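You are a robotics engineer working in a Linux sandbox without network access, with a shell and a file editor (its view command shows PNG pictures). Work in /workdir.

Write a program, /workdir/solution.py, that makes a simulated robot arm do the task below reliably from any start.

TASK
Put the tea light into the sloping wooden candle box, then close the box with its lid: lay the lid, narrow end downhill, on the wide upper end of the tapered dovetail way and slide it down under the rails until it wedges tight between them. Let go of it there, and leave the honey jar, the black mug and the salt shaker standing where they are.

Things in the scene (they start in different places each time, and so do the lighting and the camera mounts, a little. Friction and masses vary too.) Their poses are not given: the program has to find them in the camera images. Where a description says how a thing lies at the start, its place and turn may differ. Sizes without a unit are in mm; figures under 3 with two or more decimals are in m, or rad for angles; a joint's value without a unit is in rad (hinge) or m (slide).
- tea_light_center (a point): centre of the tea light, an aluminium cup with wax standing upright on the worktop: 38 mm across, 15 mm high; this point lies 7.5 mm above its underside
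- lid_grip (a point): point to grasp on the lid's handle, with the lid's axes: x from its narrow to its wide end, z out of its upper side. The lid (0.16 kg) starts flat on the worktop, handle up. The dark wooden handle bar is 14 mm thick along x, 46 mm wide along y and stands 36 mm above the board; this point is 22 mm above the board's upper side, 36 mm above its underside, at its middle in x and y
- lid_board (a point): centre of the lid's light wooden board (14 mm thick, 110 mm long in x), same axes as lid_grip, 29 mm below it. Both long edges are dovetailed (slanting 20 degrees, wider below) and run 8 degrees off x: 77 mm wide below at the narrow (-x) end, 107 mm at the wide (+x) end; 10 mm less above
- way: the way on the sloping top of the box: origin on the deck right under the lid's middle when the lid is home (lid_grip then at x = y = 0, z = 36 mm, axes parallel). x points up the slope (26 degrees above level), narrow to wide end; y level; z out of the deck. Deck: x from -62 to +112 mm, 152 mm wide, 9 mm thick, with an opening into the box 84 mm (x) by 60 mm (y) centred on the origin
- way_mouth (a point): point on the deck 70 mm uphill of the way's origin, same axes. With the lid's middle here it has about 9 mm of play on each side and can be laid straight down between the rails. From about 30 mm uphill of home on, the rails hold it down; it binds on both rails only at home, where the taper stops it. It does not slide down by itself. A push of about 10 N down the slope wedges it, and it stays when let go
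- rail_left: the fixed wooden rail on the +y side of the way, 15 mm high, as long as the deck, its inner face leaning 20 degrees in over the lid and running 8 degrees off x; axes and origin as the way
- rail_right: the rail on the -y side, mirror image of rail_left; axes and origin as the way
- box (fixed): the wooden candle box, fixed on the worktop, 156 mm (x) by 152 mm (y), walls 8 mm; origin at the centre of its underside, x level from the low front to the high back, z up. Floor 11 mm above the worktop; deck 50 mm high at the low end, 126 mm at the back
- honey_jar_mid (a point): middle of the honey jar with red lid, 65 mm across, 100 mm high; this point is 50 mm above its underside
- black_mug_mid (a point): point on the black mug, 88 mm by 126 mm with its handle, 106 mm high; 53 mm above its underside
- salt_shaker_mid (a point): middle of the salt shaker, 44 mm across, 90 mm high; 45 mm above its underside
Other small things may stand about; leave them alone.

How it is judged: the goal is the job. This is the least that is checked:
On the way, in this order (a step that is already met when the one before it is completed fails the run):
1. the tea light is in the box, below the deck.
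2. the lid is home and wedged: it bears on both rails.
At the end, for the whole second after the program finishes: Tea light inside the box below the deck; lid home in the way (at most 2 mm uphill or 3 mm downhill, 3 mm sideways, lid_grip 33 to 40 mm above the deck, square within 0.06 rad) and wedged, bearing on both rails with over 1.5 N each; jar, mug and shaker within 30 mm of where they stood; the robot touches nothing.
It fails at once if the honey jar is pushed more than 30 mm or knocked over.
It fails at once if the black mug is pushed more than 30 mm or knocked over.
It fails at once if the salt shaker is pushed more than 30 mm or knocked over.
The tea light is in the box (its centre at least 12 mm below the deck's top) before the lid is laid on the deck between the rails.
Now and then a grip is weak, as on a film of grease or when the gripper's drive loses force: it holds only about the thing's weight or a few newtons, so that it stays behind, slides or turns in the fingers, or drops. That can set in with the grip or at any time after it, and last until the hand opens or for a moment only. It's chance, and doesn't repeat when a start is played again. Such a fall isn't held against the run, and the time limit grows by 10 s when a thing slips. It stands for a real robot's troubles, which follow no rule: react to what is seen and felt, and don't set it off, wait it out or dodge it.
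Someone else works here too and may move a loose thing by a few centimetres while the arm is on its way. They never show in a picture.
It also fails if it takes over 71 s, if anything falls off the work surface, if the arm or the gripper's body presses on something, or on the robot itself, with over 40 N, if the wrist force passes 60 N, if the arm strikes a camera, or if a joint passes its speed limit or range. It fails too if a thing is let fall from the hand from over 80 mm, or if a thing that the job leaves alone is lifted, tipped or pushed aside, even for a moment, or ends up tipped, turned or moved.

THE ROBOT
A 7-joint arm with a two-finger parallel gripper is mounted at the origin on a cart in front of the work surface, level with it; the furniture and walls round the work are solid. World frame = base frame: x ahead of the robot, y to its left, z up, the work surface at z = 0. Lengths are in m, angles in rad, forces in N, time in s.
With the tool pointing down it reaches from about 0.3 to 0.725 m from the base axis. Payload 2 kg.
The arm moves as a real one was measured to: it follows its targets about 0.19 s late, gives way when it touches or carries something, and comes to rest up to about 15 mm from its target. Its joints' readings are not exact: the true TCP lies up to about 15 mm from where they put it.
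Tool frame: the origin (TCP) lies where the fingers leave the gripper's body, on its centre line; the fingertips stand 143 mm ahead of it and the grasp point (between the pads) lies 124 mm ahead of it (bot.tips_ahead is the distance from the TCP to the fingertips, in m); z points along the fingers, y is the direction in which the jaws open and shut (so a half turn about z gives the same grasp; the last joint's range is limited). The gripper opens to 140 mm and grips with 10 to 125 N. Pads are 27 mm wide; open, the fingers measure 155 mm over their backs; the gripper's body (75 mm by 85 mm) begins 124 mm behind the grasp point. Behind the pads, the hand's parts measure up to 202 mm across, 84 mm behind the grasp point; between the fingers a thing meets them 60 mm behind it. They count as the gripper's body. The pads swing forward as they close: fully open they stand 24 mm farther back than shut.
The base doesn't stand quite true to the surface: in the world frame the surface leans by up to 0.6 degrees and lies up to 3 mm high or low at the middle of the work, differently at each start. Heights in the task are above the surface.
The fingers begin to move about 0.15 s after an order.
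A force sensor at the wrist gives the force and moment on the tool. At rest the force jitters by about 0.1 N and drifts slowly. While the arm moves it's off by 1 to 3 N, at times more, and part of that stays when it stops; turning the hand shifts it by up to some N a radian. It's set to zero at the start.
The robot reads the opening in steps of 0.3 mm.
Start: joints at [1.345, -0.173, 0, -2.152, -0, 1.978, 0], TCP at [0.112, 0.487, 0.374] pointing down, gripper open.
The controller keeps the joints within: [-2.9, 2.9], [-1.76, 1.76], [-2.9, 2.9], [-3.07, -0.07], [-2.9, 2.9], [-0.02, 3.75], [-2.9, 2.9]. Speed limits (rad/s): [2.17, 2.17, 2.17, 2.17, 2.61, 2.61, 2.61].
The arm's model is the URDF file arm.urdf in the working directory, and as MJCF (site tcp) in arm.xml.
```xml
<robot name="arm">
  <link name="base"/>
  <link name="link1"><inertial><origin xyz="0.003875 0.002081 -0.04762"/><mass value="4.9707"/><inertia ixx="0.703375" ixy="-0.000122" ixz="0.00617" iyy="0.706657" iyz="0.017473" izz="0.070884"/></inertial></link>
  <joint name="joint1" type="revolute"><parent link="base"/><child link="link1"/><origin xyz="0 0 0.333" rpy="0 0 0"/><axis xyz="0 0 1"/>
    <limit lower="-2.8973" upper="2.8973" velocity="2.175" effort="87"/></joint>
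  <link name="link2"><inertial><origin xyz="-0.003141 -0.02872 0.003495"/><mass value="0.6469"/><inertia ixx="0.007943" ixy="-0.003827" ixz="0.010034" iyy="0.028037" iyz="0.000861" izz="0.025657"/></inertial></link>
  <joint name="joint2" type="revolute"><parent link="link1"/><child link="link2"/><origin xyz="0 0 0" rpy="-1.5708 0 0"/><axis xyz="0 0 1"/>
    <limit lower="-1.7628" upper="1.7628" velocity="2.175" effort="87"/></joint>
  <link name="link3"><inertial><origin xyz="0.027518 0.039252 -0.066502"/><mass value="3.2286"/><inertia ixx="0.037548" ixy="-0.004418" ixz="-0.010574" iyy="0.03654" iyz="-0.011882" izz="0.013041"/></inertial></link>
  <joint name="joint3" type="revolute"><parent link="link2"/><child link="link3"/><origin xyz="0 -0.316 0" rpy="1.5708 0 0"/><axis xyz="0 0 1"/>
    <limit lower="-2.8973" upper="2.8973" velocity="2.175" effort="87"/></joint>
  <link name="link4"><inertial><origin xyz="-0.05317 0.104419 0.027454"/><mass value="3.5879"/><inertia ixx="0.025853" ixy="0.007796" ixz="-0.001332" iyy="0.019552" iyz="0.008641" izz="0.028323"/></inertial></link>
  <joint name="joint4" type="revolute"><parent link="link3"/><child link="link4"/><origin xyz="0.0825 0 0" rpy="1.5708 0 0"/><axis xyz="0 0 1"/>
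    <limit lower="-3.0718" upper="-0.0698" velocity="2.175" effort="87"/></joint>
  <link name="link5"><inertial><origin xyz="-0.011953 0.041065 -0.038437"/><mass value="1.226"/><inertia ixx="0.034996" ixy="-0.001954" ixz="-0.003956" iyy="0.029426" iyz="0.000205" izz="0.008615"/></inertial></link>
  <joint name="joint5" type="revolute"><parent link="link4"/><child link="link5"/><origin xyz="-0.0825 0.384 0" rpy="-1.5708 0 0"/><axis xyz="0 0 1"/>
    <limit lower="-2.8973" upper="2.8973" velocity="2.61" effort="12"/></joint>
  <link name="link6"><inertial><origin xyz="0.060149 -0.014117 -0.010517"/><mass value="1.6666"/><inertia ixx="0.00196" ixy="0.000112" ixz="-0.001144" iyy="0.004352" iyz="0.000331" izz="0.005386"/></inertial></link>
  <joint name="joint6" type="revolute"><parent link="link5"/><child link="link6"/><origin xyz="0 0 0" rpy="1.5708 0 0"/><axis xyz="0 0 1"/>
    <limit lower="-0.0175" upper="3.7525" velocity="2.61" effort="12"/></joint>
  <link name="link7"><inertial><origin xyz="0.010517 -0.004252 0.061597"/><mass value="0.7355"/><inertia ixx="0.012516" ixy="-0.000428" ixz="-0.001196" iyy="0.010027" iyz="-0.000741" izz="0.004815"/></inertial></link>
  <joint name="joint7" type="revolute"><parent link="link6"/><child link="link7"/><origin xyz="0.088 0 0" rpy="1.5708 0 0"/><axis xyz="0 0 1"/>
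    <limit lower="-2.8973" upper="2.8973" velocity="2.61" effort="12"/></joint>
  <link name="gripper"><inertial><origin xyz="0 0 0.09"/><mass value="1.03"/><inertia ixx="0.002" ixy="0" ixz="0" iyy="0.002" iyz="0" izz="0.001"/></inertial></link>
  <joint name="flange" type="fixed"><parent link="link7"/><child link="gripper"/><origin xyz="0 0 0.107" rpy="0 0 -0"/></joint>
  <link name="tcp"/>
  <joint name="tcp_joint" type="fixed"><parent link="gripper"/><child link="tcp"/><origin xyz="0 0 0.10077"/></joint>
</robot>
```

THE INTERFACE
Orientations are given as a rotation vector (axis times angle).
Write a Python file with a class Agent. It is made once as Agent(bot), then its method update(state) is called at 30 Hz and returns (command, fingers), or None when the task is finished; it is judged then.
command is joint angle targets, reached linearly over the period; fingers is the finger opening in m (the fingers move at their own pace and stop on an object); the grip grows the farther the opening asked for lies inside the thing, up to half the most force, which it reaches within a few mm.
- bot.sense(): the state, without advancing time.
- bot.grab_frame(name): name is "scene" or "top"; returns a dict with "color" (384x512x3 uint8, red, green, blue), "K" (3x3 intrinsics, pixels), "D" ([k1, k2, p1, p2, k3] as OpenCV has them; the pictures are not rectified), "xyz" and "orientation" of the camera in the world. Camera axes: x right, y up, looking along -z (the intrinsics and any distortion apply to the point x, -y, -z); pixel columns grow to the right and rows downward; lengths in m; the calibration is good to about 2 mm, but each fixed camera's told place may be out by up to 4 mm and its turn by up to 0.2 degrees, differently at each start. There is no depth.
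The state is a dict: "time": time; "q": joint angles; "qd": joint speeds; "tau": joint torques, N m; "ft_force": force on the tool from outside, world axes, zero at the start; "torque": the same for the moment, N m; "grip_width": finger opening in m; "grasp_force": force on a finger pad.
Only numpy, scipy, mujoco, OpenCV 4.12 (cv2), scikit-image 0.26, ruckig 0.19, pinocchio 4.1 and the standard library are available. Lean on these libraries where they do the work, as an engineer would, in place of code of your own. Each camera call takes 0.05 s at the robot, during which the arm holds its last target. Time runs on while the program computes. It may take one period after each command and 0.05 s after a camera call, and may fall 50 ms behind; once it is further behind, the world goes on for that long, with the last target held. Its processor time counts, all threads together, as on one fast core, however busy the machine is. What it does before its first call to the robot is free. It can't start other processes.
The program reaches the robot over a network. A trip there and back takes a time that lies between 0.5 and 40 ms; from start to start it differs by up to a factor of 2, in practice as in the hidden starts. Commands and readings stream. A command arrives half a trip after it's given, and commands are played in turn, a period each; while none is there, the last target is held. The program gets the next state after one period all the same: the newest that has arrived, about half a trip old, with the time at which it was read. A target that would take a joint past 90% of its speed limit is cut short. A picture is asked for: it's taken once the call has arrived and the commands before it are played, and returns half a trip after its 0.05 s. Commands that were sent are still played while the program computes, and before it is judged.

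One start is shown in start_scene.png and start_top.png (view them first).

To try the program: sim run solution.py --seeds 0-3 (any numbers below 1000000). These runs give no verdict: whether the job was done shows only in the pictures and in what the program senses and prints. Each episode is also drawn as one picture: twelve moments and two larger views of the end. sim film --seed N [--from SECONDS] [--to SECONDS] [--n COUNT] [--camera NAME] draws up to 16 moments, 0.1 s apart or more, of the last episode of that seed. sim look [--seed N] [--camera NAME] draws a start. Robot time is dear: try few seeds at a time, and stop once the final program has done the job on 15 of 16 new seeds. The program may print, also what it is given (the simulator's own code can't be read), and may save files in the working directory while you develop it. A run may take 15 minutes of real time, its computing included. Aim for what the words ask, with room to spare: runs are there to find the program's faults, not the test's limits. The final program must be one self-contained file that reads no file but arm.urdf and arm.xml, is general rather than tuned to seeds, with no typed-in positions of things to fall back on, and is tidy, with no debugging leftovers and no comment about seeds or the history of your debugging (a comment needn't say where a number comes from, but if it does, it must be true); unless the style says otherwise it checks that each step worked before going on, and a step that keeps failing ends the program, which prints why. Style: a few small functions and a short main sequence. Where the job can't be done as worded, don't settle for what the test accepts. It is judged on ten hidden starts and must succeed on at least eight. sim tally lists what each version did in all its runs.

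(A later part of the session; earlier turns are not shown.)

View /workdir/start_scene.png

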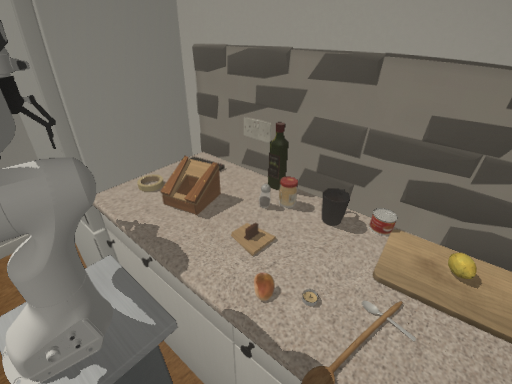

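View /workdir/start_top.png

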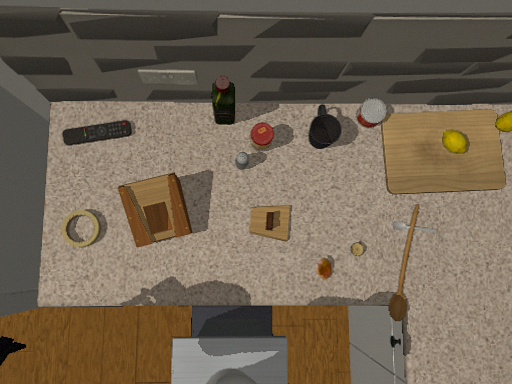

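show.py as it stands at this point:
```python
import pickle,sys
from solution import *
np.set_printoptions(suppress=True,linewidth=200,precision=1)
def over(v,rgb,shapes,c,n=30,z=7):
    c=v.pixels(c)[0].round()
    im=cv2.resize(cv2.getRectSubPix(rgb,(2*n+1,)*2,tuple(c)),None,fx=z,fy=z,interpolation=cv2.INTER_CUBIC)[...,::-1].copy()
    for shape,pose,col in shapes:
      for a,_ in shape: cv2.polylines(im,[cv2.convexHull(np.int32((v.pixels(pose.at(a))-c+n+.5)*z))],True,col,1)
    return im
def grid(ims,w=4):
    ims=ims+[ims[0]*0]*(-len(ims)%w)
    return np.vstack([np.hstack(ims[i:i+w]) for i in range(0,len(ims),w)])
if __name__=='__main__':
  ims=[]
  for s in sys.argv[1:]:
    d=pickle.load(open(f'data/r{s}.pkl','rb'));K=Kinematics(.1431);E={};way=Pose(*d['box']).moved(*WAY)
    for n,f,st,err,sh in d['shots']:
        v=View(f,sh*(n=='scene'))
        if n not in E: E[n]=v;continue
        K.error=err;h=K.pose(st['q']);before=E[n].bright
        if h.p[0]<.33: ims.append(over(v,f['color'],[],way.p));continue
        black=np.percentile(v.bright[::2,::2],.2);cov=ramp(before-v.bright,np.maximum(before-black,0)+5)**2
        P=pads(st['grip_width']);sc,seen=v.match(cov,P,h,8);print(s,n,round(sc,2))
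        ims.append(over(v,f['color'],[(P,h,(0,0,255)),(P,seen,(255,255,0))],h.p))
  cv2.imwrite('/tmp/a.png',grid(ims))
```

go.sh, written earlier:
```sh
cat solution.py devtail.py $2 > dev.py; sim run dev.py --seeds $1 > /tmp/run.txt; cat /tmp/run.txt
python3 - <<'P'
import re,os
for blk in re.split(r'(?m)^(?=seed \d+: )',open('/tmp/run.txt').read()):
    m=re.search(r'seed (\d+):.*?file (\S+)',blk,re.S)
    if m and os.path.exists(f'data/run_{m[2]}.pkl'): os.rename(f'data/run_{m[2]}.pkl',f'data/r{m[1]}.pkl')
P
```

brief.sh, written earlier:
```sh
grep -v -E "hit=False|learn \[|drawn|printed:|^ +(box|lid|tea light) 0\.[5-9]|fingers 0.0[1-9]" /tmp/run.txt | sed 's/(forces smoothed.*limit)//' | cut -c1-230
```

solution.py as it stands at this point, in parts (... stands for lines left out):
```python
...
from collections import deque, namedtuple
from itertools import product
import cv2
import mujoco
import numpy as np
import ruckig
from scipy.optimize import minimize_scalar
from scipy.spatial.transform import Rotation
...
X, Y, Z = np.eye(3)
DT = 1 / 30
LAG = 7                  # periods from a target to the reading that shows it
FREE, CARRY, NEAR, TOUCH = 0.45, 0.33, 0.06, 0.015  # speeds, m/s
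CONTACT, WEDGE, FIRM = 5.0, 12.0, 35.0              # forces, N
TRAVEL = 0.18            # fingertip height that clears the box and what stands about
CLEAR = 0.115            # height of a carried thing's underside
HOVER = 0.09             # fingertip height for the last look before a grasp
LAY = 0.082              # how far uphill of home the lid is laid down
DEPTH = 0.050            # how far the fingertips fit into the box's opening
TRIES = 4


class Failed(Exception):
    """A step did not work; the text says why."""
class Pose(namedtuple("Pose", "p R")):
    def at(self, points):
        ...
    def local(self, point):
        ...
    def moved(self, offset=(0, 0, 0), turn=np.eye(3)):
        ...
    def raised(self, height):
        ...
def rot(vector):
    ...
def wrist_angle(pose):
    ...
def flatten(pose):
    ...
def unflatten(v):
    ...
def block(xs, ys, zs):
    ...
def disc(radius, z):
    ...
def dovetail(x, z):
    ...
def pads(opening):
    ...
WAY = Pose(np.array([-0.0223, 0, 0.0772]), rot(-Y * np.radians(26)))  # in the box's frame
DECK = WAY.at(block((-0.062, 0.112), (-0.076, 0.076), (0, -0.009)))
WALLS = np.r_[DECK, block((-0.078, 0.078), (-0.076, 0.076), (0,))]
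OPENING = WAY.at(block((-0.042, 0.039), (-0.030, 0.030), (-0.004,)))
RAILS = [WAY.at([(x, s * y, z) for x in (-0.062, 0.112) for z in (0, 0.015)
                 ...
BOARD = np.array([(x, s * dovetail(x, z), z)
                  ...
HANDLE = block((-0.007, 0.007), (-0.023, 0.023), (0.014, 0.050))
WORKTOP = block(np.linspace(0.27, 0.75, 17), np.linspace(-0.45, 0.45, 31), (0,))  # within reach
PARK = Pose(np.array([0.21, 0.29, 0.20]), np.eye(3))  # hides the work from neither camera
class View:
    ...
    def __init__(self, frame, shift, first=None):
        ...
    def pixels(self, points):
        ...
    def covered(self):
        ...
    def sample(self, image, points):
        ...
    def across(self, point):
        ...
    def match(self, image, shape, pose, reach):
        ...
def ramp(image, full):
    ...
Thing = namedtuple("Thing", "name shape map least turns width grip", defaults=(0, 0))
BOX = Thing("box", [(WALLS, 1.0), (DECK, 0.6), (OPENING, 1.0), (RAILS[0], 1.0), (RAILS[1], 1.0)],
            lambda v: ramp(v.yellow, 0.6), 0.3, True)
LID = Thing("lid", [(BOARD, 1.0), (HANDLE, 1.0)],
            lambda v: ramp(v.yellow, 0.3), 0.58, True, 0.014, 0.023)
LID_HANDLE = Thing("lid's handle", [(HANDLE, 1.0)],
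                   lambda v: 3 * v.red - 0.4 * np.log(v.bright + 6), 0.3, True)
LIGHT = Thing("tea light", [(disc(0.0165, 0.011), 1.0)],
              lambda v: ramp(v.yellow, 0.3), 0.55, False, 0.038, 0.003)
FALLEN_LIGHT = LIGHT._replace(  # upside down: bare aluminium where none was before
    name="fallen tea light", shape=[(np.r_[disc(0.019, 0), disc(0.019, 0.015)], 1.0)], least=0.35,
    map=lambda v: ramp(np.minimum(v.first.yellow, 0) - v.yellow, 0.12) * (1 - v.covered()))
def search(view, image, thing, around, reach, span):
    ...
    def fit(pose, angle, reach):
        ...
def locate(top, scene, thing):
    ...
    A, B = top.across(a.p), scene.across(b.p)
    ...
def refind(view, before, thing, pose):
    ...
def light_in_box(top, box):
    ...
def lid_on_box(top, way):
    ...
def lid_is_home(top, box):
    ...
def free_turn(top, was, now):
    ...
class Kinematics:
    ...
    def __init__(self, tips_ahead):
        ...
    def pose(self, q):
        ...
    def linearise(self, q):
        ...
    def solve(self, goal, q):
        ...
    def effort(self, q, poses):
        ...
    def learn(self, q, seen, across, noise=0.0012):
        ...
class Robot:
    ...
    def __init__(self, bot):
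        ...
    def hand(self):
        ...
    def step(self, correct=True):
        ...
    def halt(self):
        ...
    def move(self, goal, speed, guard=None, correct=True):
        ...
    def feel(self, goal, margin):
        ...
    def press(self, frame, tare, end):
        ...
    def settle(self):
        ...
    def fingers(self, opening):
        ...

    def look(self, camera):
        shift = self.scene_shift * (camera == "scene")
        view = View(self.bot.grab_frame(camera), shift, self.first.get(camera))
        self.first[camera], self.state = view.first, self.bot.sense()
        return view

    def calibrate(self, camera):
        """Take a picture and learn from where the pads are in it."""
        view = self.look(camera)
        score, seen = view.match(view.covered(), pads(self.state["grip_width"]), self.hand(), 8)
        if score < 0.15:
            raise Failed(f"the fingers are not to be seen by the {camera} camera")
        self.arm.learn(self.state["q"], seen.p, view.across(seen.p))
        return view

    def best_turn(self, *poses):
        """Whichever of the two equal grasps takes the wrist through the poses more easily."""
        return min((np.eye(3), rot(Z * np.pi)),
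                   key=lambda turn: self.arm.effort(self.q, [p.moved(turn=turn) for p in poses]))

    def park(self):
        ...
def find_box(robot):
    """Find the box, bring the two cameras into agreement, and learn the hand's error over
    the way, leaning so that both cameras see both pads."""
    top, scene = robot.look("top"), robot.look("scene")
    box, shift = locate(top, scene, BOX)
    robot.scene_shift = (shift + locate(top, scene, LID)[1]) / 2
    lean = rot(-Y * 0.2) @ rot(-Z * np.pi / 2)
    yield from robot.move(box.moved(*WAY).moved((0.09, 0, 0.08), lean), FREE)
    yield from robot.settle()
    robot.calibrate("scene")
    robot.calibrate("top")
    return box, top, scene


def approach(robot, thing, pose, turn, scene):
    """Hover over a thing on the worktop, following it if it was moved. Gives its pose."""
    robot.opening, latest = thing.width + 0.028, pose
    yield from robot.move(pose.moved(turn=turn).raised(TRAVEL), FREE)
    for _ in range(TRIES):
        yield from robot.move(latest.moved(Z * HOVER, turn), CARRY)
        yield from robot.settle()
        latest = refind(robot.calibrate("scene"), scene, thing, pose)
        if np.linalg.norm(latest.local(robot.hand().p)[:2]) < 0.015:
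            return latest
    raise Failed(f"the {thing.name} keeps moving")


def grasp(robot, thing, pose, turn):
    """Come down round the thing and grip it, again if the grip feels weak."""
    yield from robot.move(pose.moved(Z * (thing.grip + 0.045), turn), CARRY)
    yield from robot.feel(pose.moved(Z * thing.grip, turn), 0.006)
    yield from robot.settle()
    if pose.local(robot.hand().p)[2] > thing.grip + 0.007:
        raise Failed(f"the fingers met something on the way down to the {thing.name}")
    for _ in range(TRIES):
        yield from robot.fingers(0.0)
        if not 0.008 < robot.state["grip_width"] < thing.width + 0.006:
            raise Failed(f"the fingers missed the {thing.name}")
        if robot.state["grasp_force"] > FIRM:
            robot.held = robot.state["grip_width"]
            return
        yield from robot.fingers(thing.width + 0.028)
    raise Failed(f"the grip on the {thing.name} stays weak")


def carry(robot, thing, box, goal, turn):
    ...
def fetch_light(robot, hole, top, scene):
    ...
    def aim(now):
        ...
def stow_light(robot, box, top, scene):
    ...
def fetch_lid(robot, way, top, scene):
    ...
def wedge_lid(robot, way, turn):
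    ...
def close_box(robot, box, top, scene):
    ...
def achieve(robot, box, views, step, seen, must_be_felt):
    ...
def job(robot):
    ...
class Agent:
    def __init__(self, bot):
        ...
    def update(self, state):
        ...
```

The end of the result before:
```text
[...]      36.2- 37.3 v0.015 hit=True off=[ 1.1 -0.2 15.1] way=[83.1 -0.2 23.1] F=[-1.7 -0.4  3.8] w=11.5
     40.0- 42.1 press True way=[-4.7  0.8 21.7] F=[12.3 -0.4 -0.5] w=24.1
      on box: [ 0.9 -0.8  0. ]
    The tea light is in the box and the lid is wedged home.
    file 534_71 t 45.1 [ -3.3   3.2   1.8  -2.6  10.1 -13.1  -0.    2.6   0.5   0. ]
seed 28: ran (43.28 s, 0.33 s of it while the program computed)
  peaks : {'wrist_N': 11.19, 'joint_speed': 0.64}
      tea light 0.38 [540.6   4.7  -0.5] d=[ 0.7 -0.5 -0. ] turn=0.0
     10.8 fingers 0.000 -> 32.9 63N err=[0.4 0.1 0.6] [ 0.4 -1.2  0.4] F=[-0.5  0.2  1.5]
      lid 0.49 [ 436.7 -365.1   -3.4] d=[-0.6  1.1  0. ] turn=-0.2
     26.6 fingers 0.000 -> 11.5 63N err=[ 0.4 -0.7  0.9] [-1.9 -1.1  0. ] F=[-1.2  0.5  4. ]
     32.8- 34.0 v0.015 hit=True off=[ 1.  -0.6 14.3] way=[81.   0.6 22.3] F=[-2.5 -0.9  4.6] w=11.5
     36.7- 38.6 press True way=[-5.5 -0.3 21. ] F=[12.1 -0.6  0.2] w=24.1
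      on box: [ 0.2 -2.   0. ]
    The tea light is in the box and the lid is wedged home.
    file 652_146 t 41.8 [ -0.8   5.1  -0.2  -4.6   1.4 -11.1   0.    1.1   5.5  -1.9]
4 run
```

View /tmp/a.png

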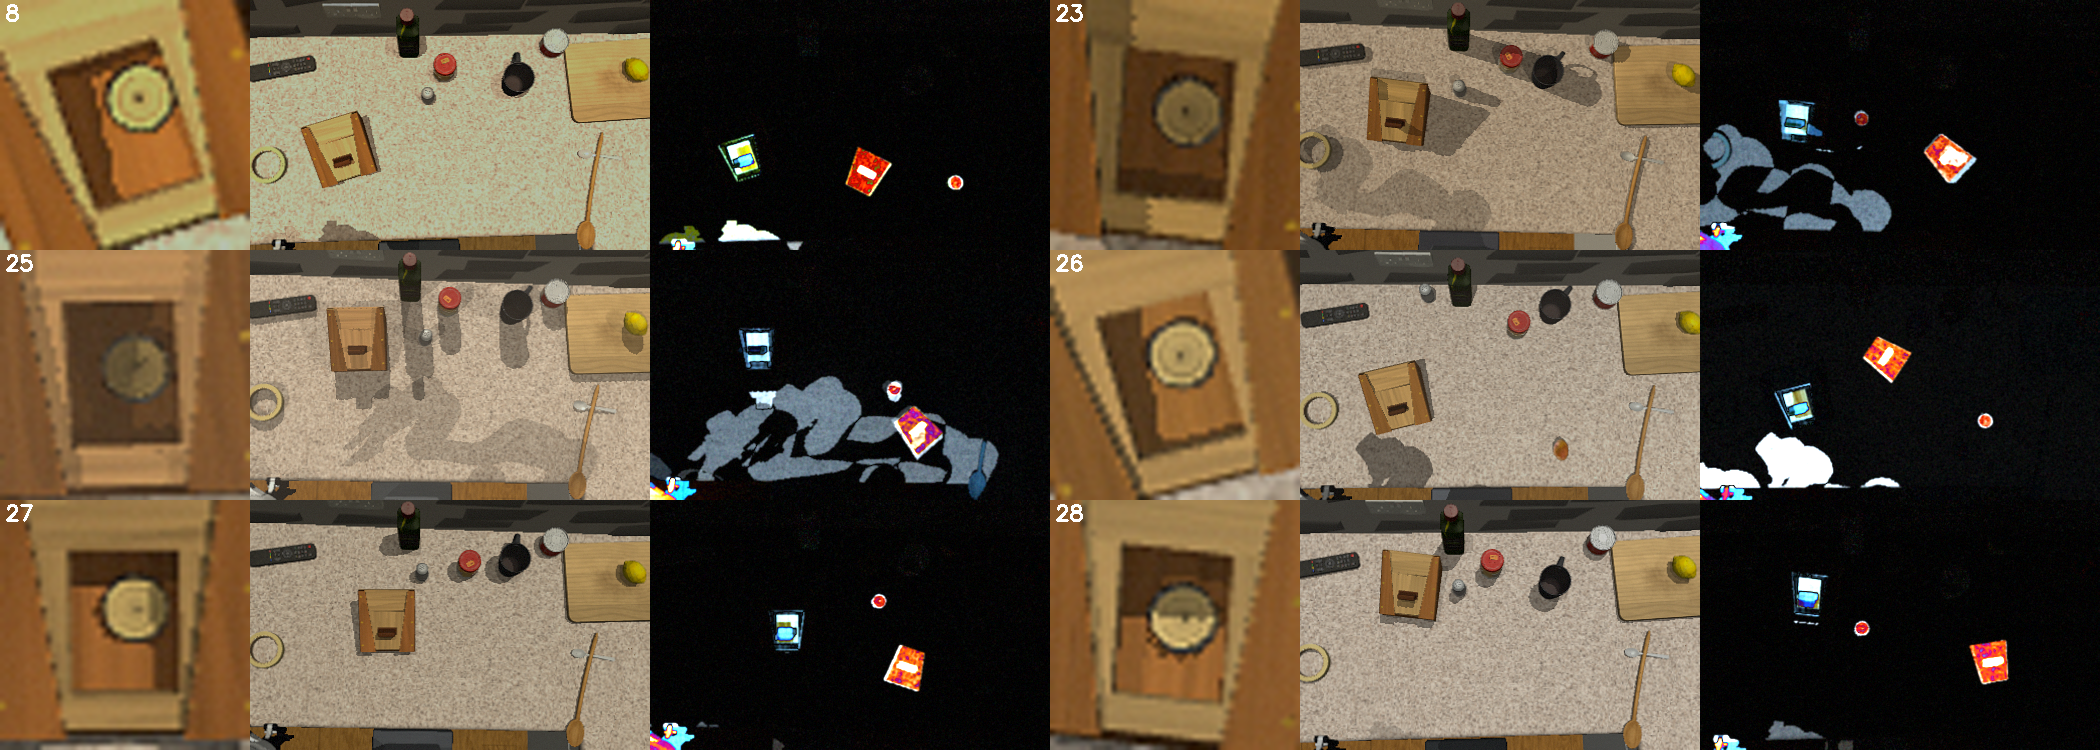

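```bash
cd /workdir; python3 show.py 12 14 8 18 2>&1 | tr '\n' ';'
```

View /tmp/a.png

```text
12 scene 0.47;12 top 0.41;12 scene 0.36;12 top 0.38;12 scene 0.27;12 scene 0.48;12 top 0.43;12 scene 0.15;14 scene 0.42;14 top 0.35;14 scene 0.21;14 scene 0.35;14 scene 0.44;8 scene 0.45;8 top 0.39;8 scene 0.25;8 scene 0.42;18 scene 0.34;18 top 0.43;18 scene 0.27;18 scene 0.27;18 scene 0.37;18 scene 0.3;
```

```text
read_image /tmp/a.png failed: ret.returncode=1, ret.stderr=b'convert: the picture is 1708x4270 pixels; each side may be at most 4096\n'
```

```bash
cd /workdir; python3 - <<'E'
from show import *
ims=[]
for s in [12,14,8,18,25,23]:
    d=pickle.load(open(f'data/r{s}.pkl','rb'));K=Kinematics(.1431);F={}
    for n,f,st,err,sh in d['shots']:
        v=View(f,sh*(n=='scene'),F.get(n));F[n]=v.first;K.error=err;h=K.pose(st['q'])
        if h.p[0]<.33: continue
        P=pads(st['grip_width']);c=v.covered();sc,seen=v.match(c,P,h,8)
        if sc<.29:
            print(s,n,round(sc,2),v.across(h.p)@(seen.p-h.p)*1e3)
            sh=[(P,h,(0,0,255)),(P,seen,(255,255,0))]
            ims+=[over(v,f['color'],sh,h.p+Z*.02),over(v,np.dstack([np.uint8(c*255)]*3),sh,h.p+Z*.02)]
cv2.imwrite('/tmp/a.png',grid(ims))
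E
```

View /tmp/a.png

```text
12 scene 0.27 [ 0.2 -2.  -2. ]
12 scene 0.15 [-0.6 -2.4 -2.8]
14 scene 0.21 [-3.9  5.8 -1.3]
8 scene 0.25 [1.5 8.  3.3]
18 scene 0.27 [-4.4  6.3 -2.3]
18 scene 0.27 [-0.9  1.6 -0.3]
```

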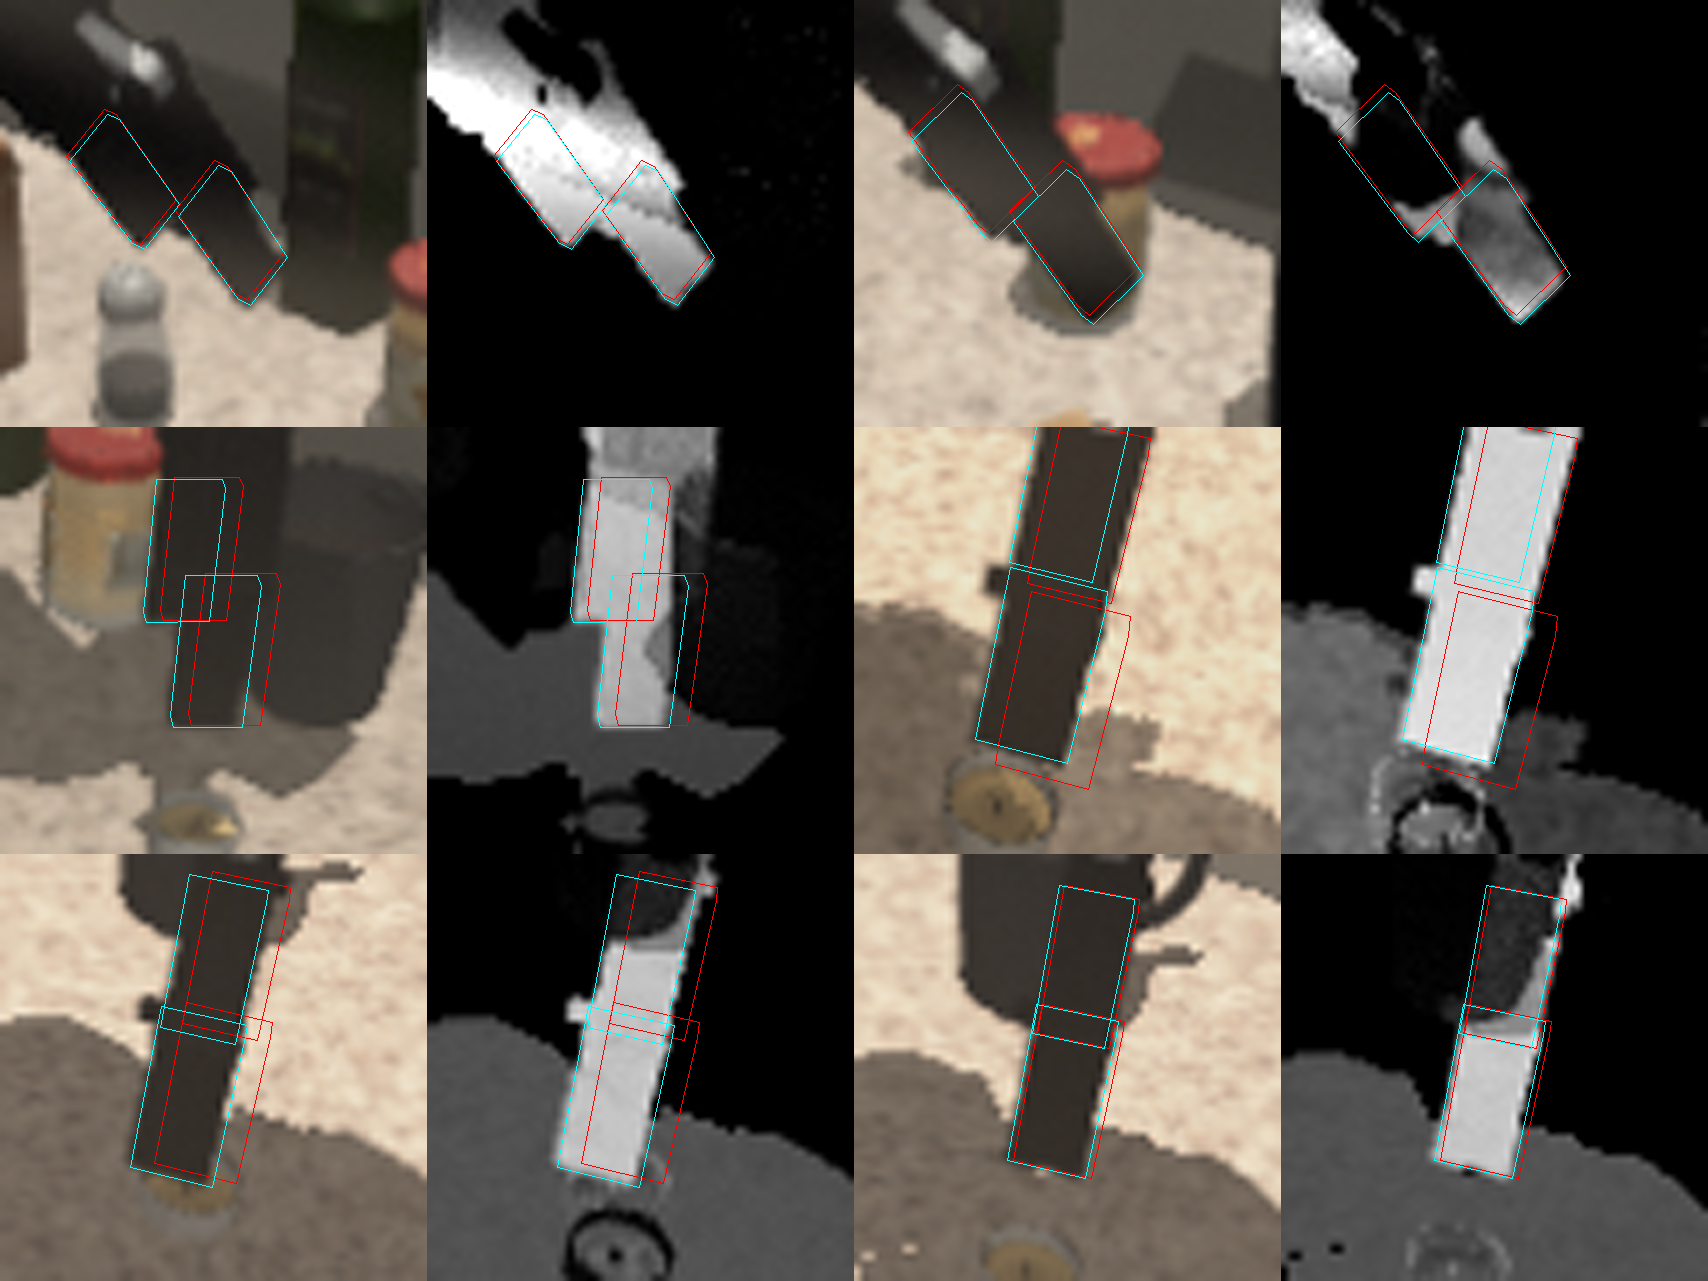

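```bash
cd /workdir; python3 - <<'E'
from show import *
import glob
R=[]
for fn in glob.glob('data/r*.pkl'):
    d=pickle.load(open(fn,'rb'));K=Kinematics(.1431);F={}
    for i,(n,f,st,err,sh) in enumerate(d['shots']):
        v=View(f,sh*(n=='scene'),F.get(n));F[n]=v.first;K.error=err;h=K.pose(st['q'])
        if h.p[0]<.33: continue
        w=st['grip_width'];P=pads(w);sc,seen=v.match(v.covered(),P,h,8)
        tips=h.at(block((-w/2,w/2),(-.01,0,.01),(0,.01)))
        black=v.sample(v.bright,seen.at(np.array([c.mean(0) for c,_ in P]))).min()
        b=v.sample(v.first.bright,tips)-black
        R.append((np.median(b),b.min(),b.reshape(2,-1).min(1).max(),black,sc,fn[5:-4],i,n))
for r in sorted(R,key=lambda r:r[2])[:14]: print(*[round(float(x),2) for x in r[:5]],*r[5:])
print(len(R))
E
```

```text
46.66 24.53 31.03 52.66 0.15 r12 9 scene
32.93 31.92 32.29 34.71 0.29 r7 2 scene
37.64 33.47 37.72 46.81 0.35 r14 7 scene
39.51 37.5 39.47 50.03 0.29 r10 2 scene
45.86 41.28 42.81 42.54 0.25 r28 4 scene
48.46 46.99 48.34 12.01 0.37 r13 2 scene
48.27 46.33 48.5 31.5 0.39 r23 2 scene
50.35 44.04 48.6 55.87 0.33 r22 7 scene
72.61 49.69 50.94 10.38 0.36 r16 2 scene
52.69 51.57 51.62 21.57 0.28 r6 2 scene
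58.5 49.82 52.69 27.75 0.34 r18 2 scene
51.79 45.97 53.12 12.03 0.39 r5 2 scene
55.47 48.54 53.26 45.03 0.3 r18 11 scene
54.94 52.83 54.53 10.28 0.46 r9 2 scene
146
```

```bash
cd /workdir; python3 - <<'E'
s=open('solution.py').read()
a=s.index('    def calibrate(');b=s.index('    def best_turn(')
s=s[:a]+'''    def calibrate(self, view):
        """Learn from where the pads are in a picture just taken. Tells whether they showed:
        against something black their tips don't."""
        hand, width = self.hand(), self.state["grip_width"]
        shape = pads(width)
        score, seen = view.match(view.covered(), shape, hand, 8)
        tips = hand.at(block((-width / 2, width / 2), (-0.01, 0, 0.01), (0, 0.01)))
        backdrop = view.sample(view.first.bright, tips).reshape(2, -1).min(1).max()
        black = view.sample(view.bright, seen.at([corners.mean(0) for corners, _ in shape])).min()
        if score < 0.15 or backdrop < black + 15:
            return False
        self.arm.learn(self.state["q"], seen.p, view.across(seen.p))
        return True

'''+s[b:]
s=s.replace('''    robot.calibrate("scene")
    robot.calibrate("top")
''','''    for camera in ("scene", "top"):
        if not robot.calibrate(robot.look(camera)):
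            raise Failed(f"the fingers are not to be seen by the {camera} camera")
''')
a=s.index('def approach(');b=s.index('def grasp(')
s=s[:a]+'''def approach(robot, thing, pose, turn, scene):
    """Hover over a thing on the worktop, following it if it was moved. Gives its pose."""
    robot.opening, latest, height = thing.width + 0.028, pose, HOVER
    yield from robot.move(pose.moved(turn=turn).raised(TRAVEL), FREE)
    for _ in range(TRIES):
        yield from robot.move(latest.moved(Z * height, turn), CARRY)
        yield from robot.settle()
        view = robot.look("scene")
        fingers_seen = robot.calibrate(view)
        latest = refind(view, scene, thing, pose)
        if not fingers_seen and height == HOVER:
            height = thing.grip + ABOVE
        elif np.linalg.norm(latest.local(robot.hand().p)[:2]) < 0.015:
            return latest
    raise Failed(f"the {thing.name} keeps moving")


'''+s[b:]
s=s.replace("Z * (thing.grip + 0.045)","Z * (thing.grip + ABOVE)")
s=s.replace("LAY = 0.082 ","ABOVE = 0.045            # from this far above a grasp the hand comes down slowly\nLAY = 0.076 ")
open('solution.py','w').write(s)
E
sim run solution.py --seeds 1000-1007 | sed 's/(forces smoothed.*limit)//'
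```

```text
seed 1000: ran (47.39 s, 0.25 s of it while the program computed)
  peaks : {'wrist_N': 12.06, 'joint_speed': 0.57}; upsets: ['tea_light was moved 30 mm at 4.4 s']
  printed:
    The tea light is in the box and the lid is wedged home.
seed 1001: ran (43.86 s, 0.27 s of it while the program computed)
  peaks : {'wrist_N': 13.55, 'joint_speed': 0.66}; upsets: ['tea_light was moved 31 mm at 4.7 s']
  printed:
    Giving up: a pose is out of the arm's reach.
seed 1002: ran (44.31 s, 0.25 s of it while the program computed)
  peaks : {'wrist_N': 11.99, 'joint_speed': 0.73}
  printed:
    The tea light is in the box and the lid is wedged home.
seed 1003: ran (44.83 s, 0.25 s of it while the program computed)
  peaks : {'wrist_N': 12.54, 'joint_speed': 0.74}; upsets: ['tea_light was moved 34 mm at 4.1 s']
  printed:
    The tea light is in the box and the lid is wedged home.
seed 1004: ran (59.63 s, 0.37 s of it while the program computed)
  peaks : {'wrist_N': 13.21, 'joint_speed': 0.55}; upsets: ['tea_light was moved 32 mm at 5.1 s']
  printed:
    close_box: it slipped from the fingers.
    The tea light is in the box and the lid is wedged home.
seed 1005: ran (43.58 s, 0.23 s of it while the program computed)
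  peaks : {'wrist_N': 12.62, 'joint_speed': 0.74}
  printed:
    The tea light is in the box and the lid is wedged home.
seed 1006: ran (45.97 s, 0.26 s of it while the program computed)
  peaks : {'wrist_N': 12.26, 'joint_speed': 0.62}; upsets: ['tea_light was moved 27 mm at 4.1 s']
  printed:
    The tea light is in the box and the lid is wedged home.
seed 1007: ran (43.93 s, 0.24 s of it while the program computed)
  peaks : {'wrist_N': 11.17, 'joint_speed': 0.72}; upsets: ['tea_light was moved 19 mm at 5.0 s']
  printed:
    The tea light is in the box and the lid is wedged home.
seed 1000 drawn, picture: /workdir/pics/film_74_1000.png
seed 1001 drawn, picture: /workdir/pics/film_74_1001.png
seed 1002 drawn, picture: /workdir/pics/film_74_1002.png
seed 1003 drawn, picture: /workdir/pics/film_74_1003.png
seed 1004 drawn, picture: /workdir/pics/film_74_1004.png
seed 1005 drawn, picture: /workdir/pics/film_74_1005.png
seed 1006 drawn, picture: /workdir/pics/film_74_1006.png
seed 1007 drawn, picture: /workdir/pics/film_74_1007.png
8 run
```

View /workdir/pics/film_74_1001.png

```bash
cd /workdir; bash go.sh 1001 >/dev/null; bash brief.sh; python3 - <<'E'
from show import *
np.set_printoptions(precision=2)
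d=pickle.load(open('data/r1001.pkl','rb'));b=Pose(*d['box']);print(b.p,np.arctan2(b.R[1,0],b.R[0,0]))
for st,q,r,h,g in d['log'][::15]+d['log'][-12::2]:
    if st['time']>22: print(round(st['time'],1),q,h[0])
E
```

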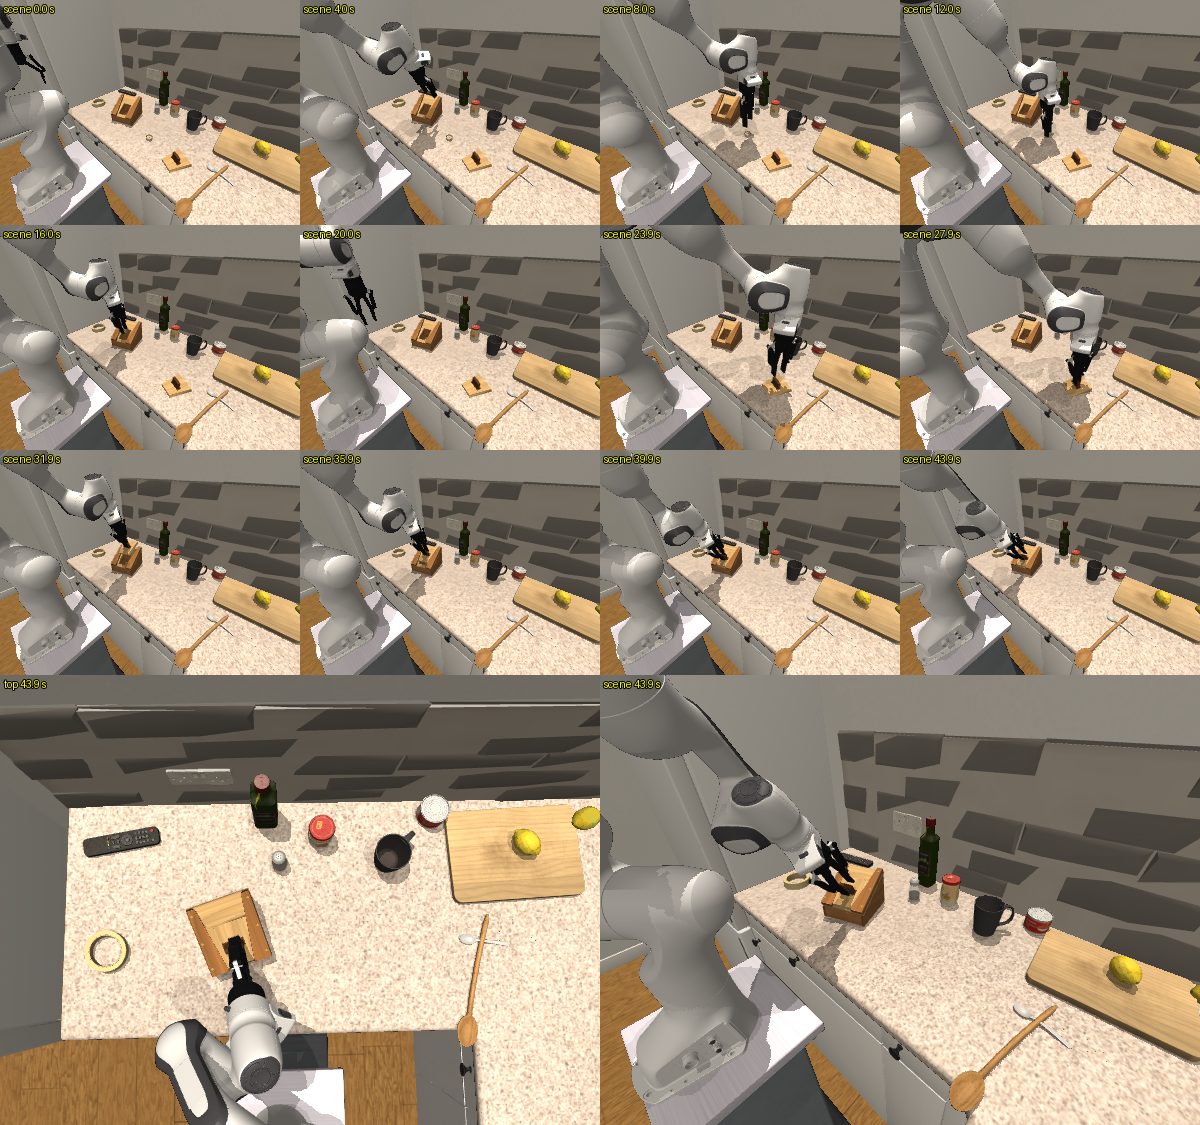

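```text
seed 1001: ran (45.47 s, 0.41 s of it while the program computed)
  peaks : {'wrist_N': 11.34, 'joint_speed': 0.83}; upsets: ['tea_light was moved 31 mm at 4.7 s']
      tea light 0.47 [ 436.3 -125.1    1. ] d=[25.4 19.4  0. ] turn=0.0
     11.7 fingers 0.000 -> 31.9 62N err=[ 0.8 -0.6  0.2] [-3.1 -4.2 -0. ] F=[-0.1 -0.5  0.9]
     27.6 fingers 0.000 -> 11.3 62N err=[-0.4  0.1  1.3] [-0.2  0.6 -0.1] F=[-0.3 -0.2  4. ]
     33.3- 34.2 v0.015 hit=True off=[ 0.5 -0.2 15.1] way=[75.5  0.2 23.1] F=[-7.   0.2 16.6] w=11.3
     36.8- 41.8 press False way=[-1.2 -2.3 21.2] F=[11.8 -0.5 -2.6] w=24.1
    Giving up: a pose is out of the arm's reach.
    file 485_102 t 44.2 [-4.2  1.8  1.2 -9.6  9.5 -7.  -0.   2.3 -1.4  1.6]
1 run
[0.48 0.1  0.  ] 0.3195887258988997
22.3 [-0.54 -0.11 -0.17 -2.21 -0.03  2.11  1.29] [ 0.36 -0.28  0.2 ]
22.8 [-0.55 -0.06 -0.18 -2.2  -0.02  2.16  1.28] [ 0.39 -0.35  0.18]
23.3 [-0.55  0.04 -0.18 -2.28  0.    2.34  1.26] [ 0.38 -0.34  0.1 ]
23.8 [-0.55  0.04 -0.18 -2.28  0.    2.34  1.26] [ 0.39 -0.35  0.09]
24.4 [-0.55  0.04 -0.18 -2.29  0.    2.34  1.26] [ 0.39 -0.34  0.09]
24.9 [-0.55  0.07 -0.18 -2.31  0.01  2.4   1.25] [ 0.38 -0.34  0.07]
25.4 [-0.55  0.13 -0.18 -2.33  0.03  2.47  1.24] [ 0.39 -0.35  0.06]
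25.9 [-0.55  0.14 -0.18 -2.33  0.03  2.49  1.23] [ 0.38 -0.35  0.03]
26.4 [-0.55  0.16 -0.17 -2.33  0.04  2.51  1.23] [ 0.39 -0.35  0.03]
26.9 [-0.55  0.16 -0.17 -2.33  0.04  2.51  1.23] [ 0.39 -0.35  0.03]
27.4 [-0.55  0.16 -0.17 -2.33  0.04  2.51  1.23] [ 0.39 -0.35  0.02]
27.9 [-0.55  0.11 -0.18 -2.32  0.02  2.45  1.24] [ 0.39 -0.35  0.02]
28.4 [-0.55 -0.02 -0.18 -2.26 -0.01  2.25  1.27] [ 0.39 -0.35  0.09]
28.9 [-0.54 -0.06 -0.18 -2.27 -0.02  2.23  1.27] [ 0.39 -0.35  0.14]
29.4 [-0.34 -0.28 -0.16 -2.5  -0.06  2.24  1.27] [ 0.39 -0.28  0.13]
29.9 [-0.04 -0.44 -0.14 -2.64 -0.08  2.22  1.34] [ 0.39 -0.14  0.14]
30.4 [ 0.22 -0.46 -0.12 -2.66 -0.08  2.22  1.4 ] [0.38 0.01 0.14]
30.9 [ 0.23 -0.47 -0.12 -2.67 -0.06  2.29  1.41] [0.38 0.03 0.14]
31.4 [ 0.3  -0.42 -0.13 -2.74  0.    2.74  1.41] [0.45 0.08 0.15]
31.9 [ 0.32 -0.4  -0.13 -2.75  0.02  2.82  1.41] [0.5  0.11 0.16]
32.4 [ 0.32 -0.4  -0.13 -2.75  0.02  2.82  1.41] [0.5  0.11 0.16]
32.9 [ 0.33 -0.32 -0.13 -2.74  0.05  2.9   1.39] [0.51 0.11 0.16]
33.4 [ 0.33 -0.3  -0.13 -2.74  0.06  2.91  1.39] [0.52 0.11 0.14]
33.9 [ 0.34 -0.28 -0.14 -2.74  0.07  2.93  1.38] [0.52 0.11 0.14]
34.4 [ 0.34 -0.28 -0.14 -2.73  0.07  2.92  1.37] [0.52 0.11 0.13]
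34.9 [ 0.34 -0.27 -0.14 -2.73  0.07  2.93  1.38] [0.52 0.11 0.13]
35.4 [ 0.34 -0.3  -0.14 -2.78  0.07  2.95  1.37] [0.52 0.11 0.13]
35.9 [ 0.33 -0.35 -0.14 -2.87  0.07  2.99  1.35] [0.49 0.11 0.12]
36.4 [ 0.32 -0.4  -0.14 -2.95  0.08  3.03  1.34] [0.47 0.1  0.11]
36.9 [ 0.32 -0.4  -0.14 -2.97  0.09  3.04  1.33] [0.46 0.09 0.1 ]
37.4 [ 0.32 -0.4  -0.15 -3.    0.1   3.07  1.32] [0.45 0.09 0.1 ]
37.9 [ 0.33 -0.39 -0.14 -3.03  0.12  3.11  1.31] [0.45 0.09 0.1 ]
38.4 [ 0.36 -0.37 -0.15 -3.04  0.19  3.17  1.26] [0.45 0.09 0.1 ]
38.9 [ 0.38 -0.36 -0.14 -3.04  0.28  3.2   1.19] [0.45 0.09 0.1 ]
39.4 [ 0.43 -0.36 -0.15 -3.04  0.42  3.23  1.09] [0.45 0.09 0.1 ]
39.9 [ 0.51 -0.35 -0.18 -3.04  0.59  3.27  0.96] [0.45 0.09 0.1 ]
40.4 [ 0.67 -0.34 -0.31 -3.04  0.73  3.33  0.84] [0.45 0.09 0.1 ]
40.9 [ 0.82 -0.35 -0.43 -3.04  0.85  3.38  0.73] [0.45 0.09 0.1 ]
41.4 [ 0.95 -0.38 -0.54 -3.04  0.94  3.43  0.64] [0.45 0.09 0.1 ]
41.9 [ 0.92 -0.39 -0.51 -3.01  0.96  3.44  0.61] [0.46 0.09 0.1 ]
42.4 [ 0.91 -0.39 -0.49 -3.    0.97  3.43  0.61] [0.46 0.08 0.1 ]
42.9 [ 0.85 -0.5  -0.38 -2.81  2.02  3.46 -0.42] [0.45 0.08 0.1 ]
43.4 [ 0.91 -0.65 -0.42 -2.8   2.17  3.62 -0.61] [0.43 0.07 0.16]
43.9 [ 0.95 -0.58 -0.36 -2.7   2.41  3.72 -1.16] [0.4  0.08 0.16]
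43.8 [ 0.96 -0.62 -0.4  -2.75  2.29  3.69 -0.9 ] [0.41 0.08 0.17]
43.9 [ 0.96 -0.61 -0.38 -2.73  2.35  3.7  -1.03] [0.4  0.08 0.16]
43.9 [ 0.95 -0.58 -0.36 -2.7   2.41  3.72 -1.16] [0.4  0.08 0.16]
44.0 [ 0.91 -0.56 -0.32 -2.67  2.5   3.72 -1.32] [0.39 0.09 0.16]
44.1 [ 0.84 -0.53 -0.26 -2.64  2.61  3.72 -1.51] [0.38 0.1  0.17]
44.1 [ 0.75 -0.5  -0.19 -2.61  2.71  3.72 -1.7 ] [0.38 0.11 0.17]
```

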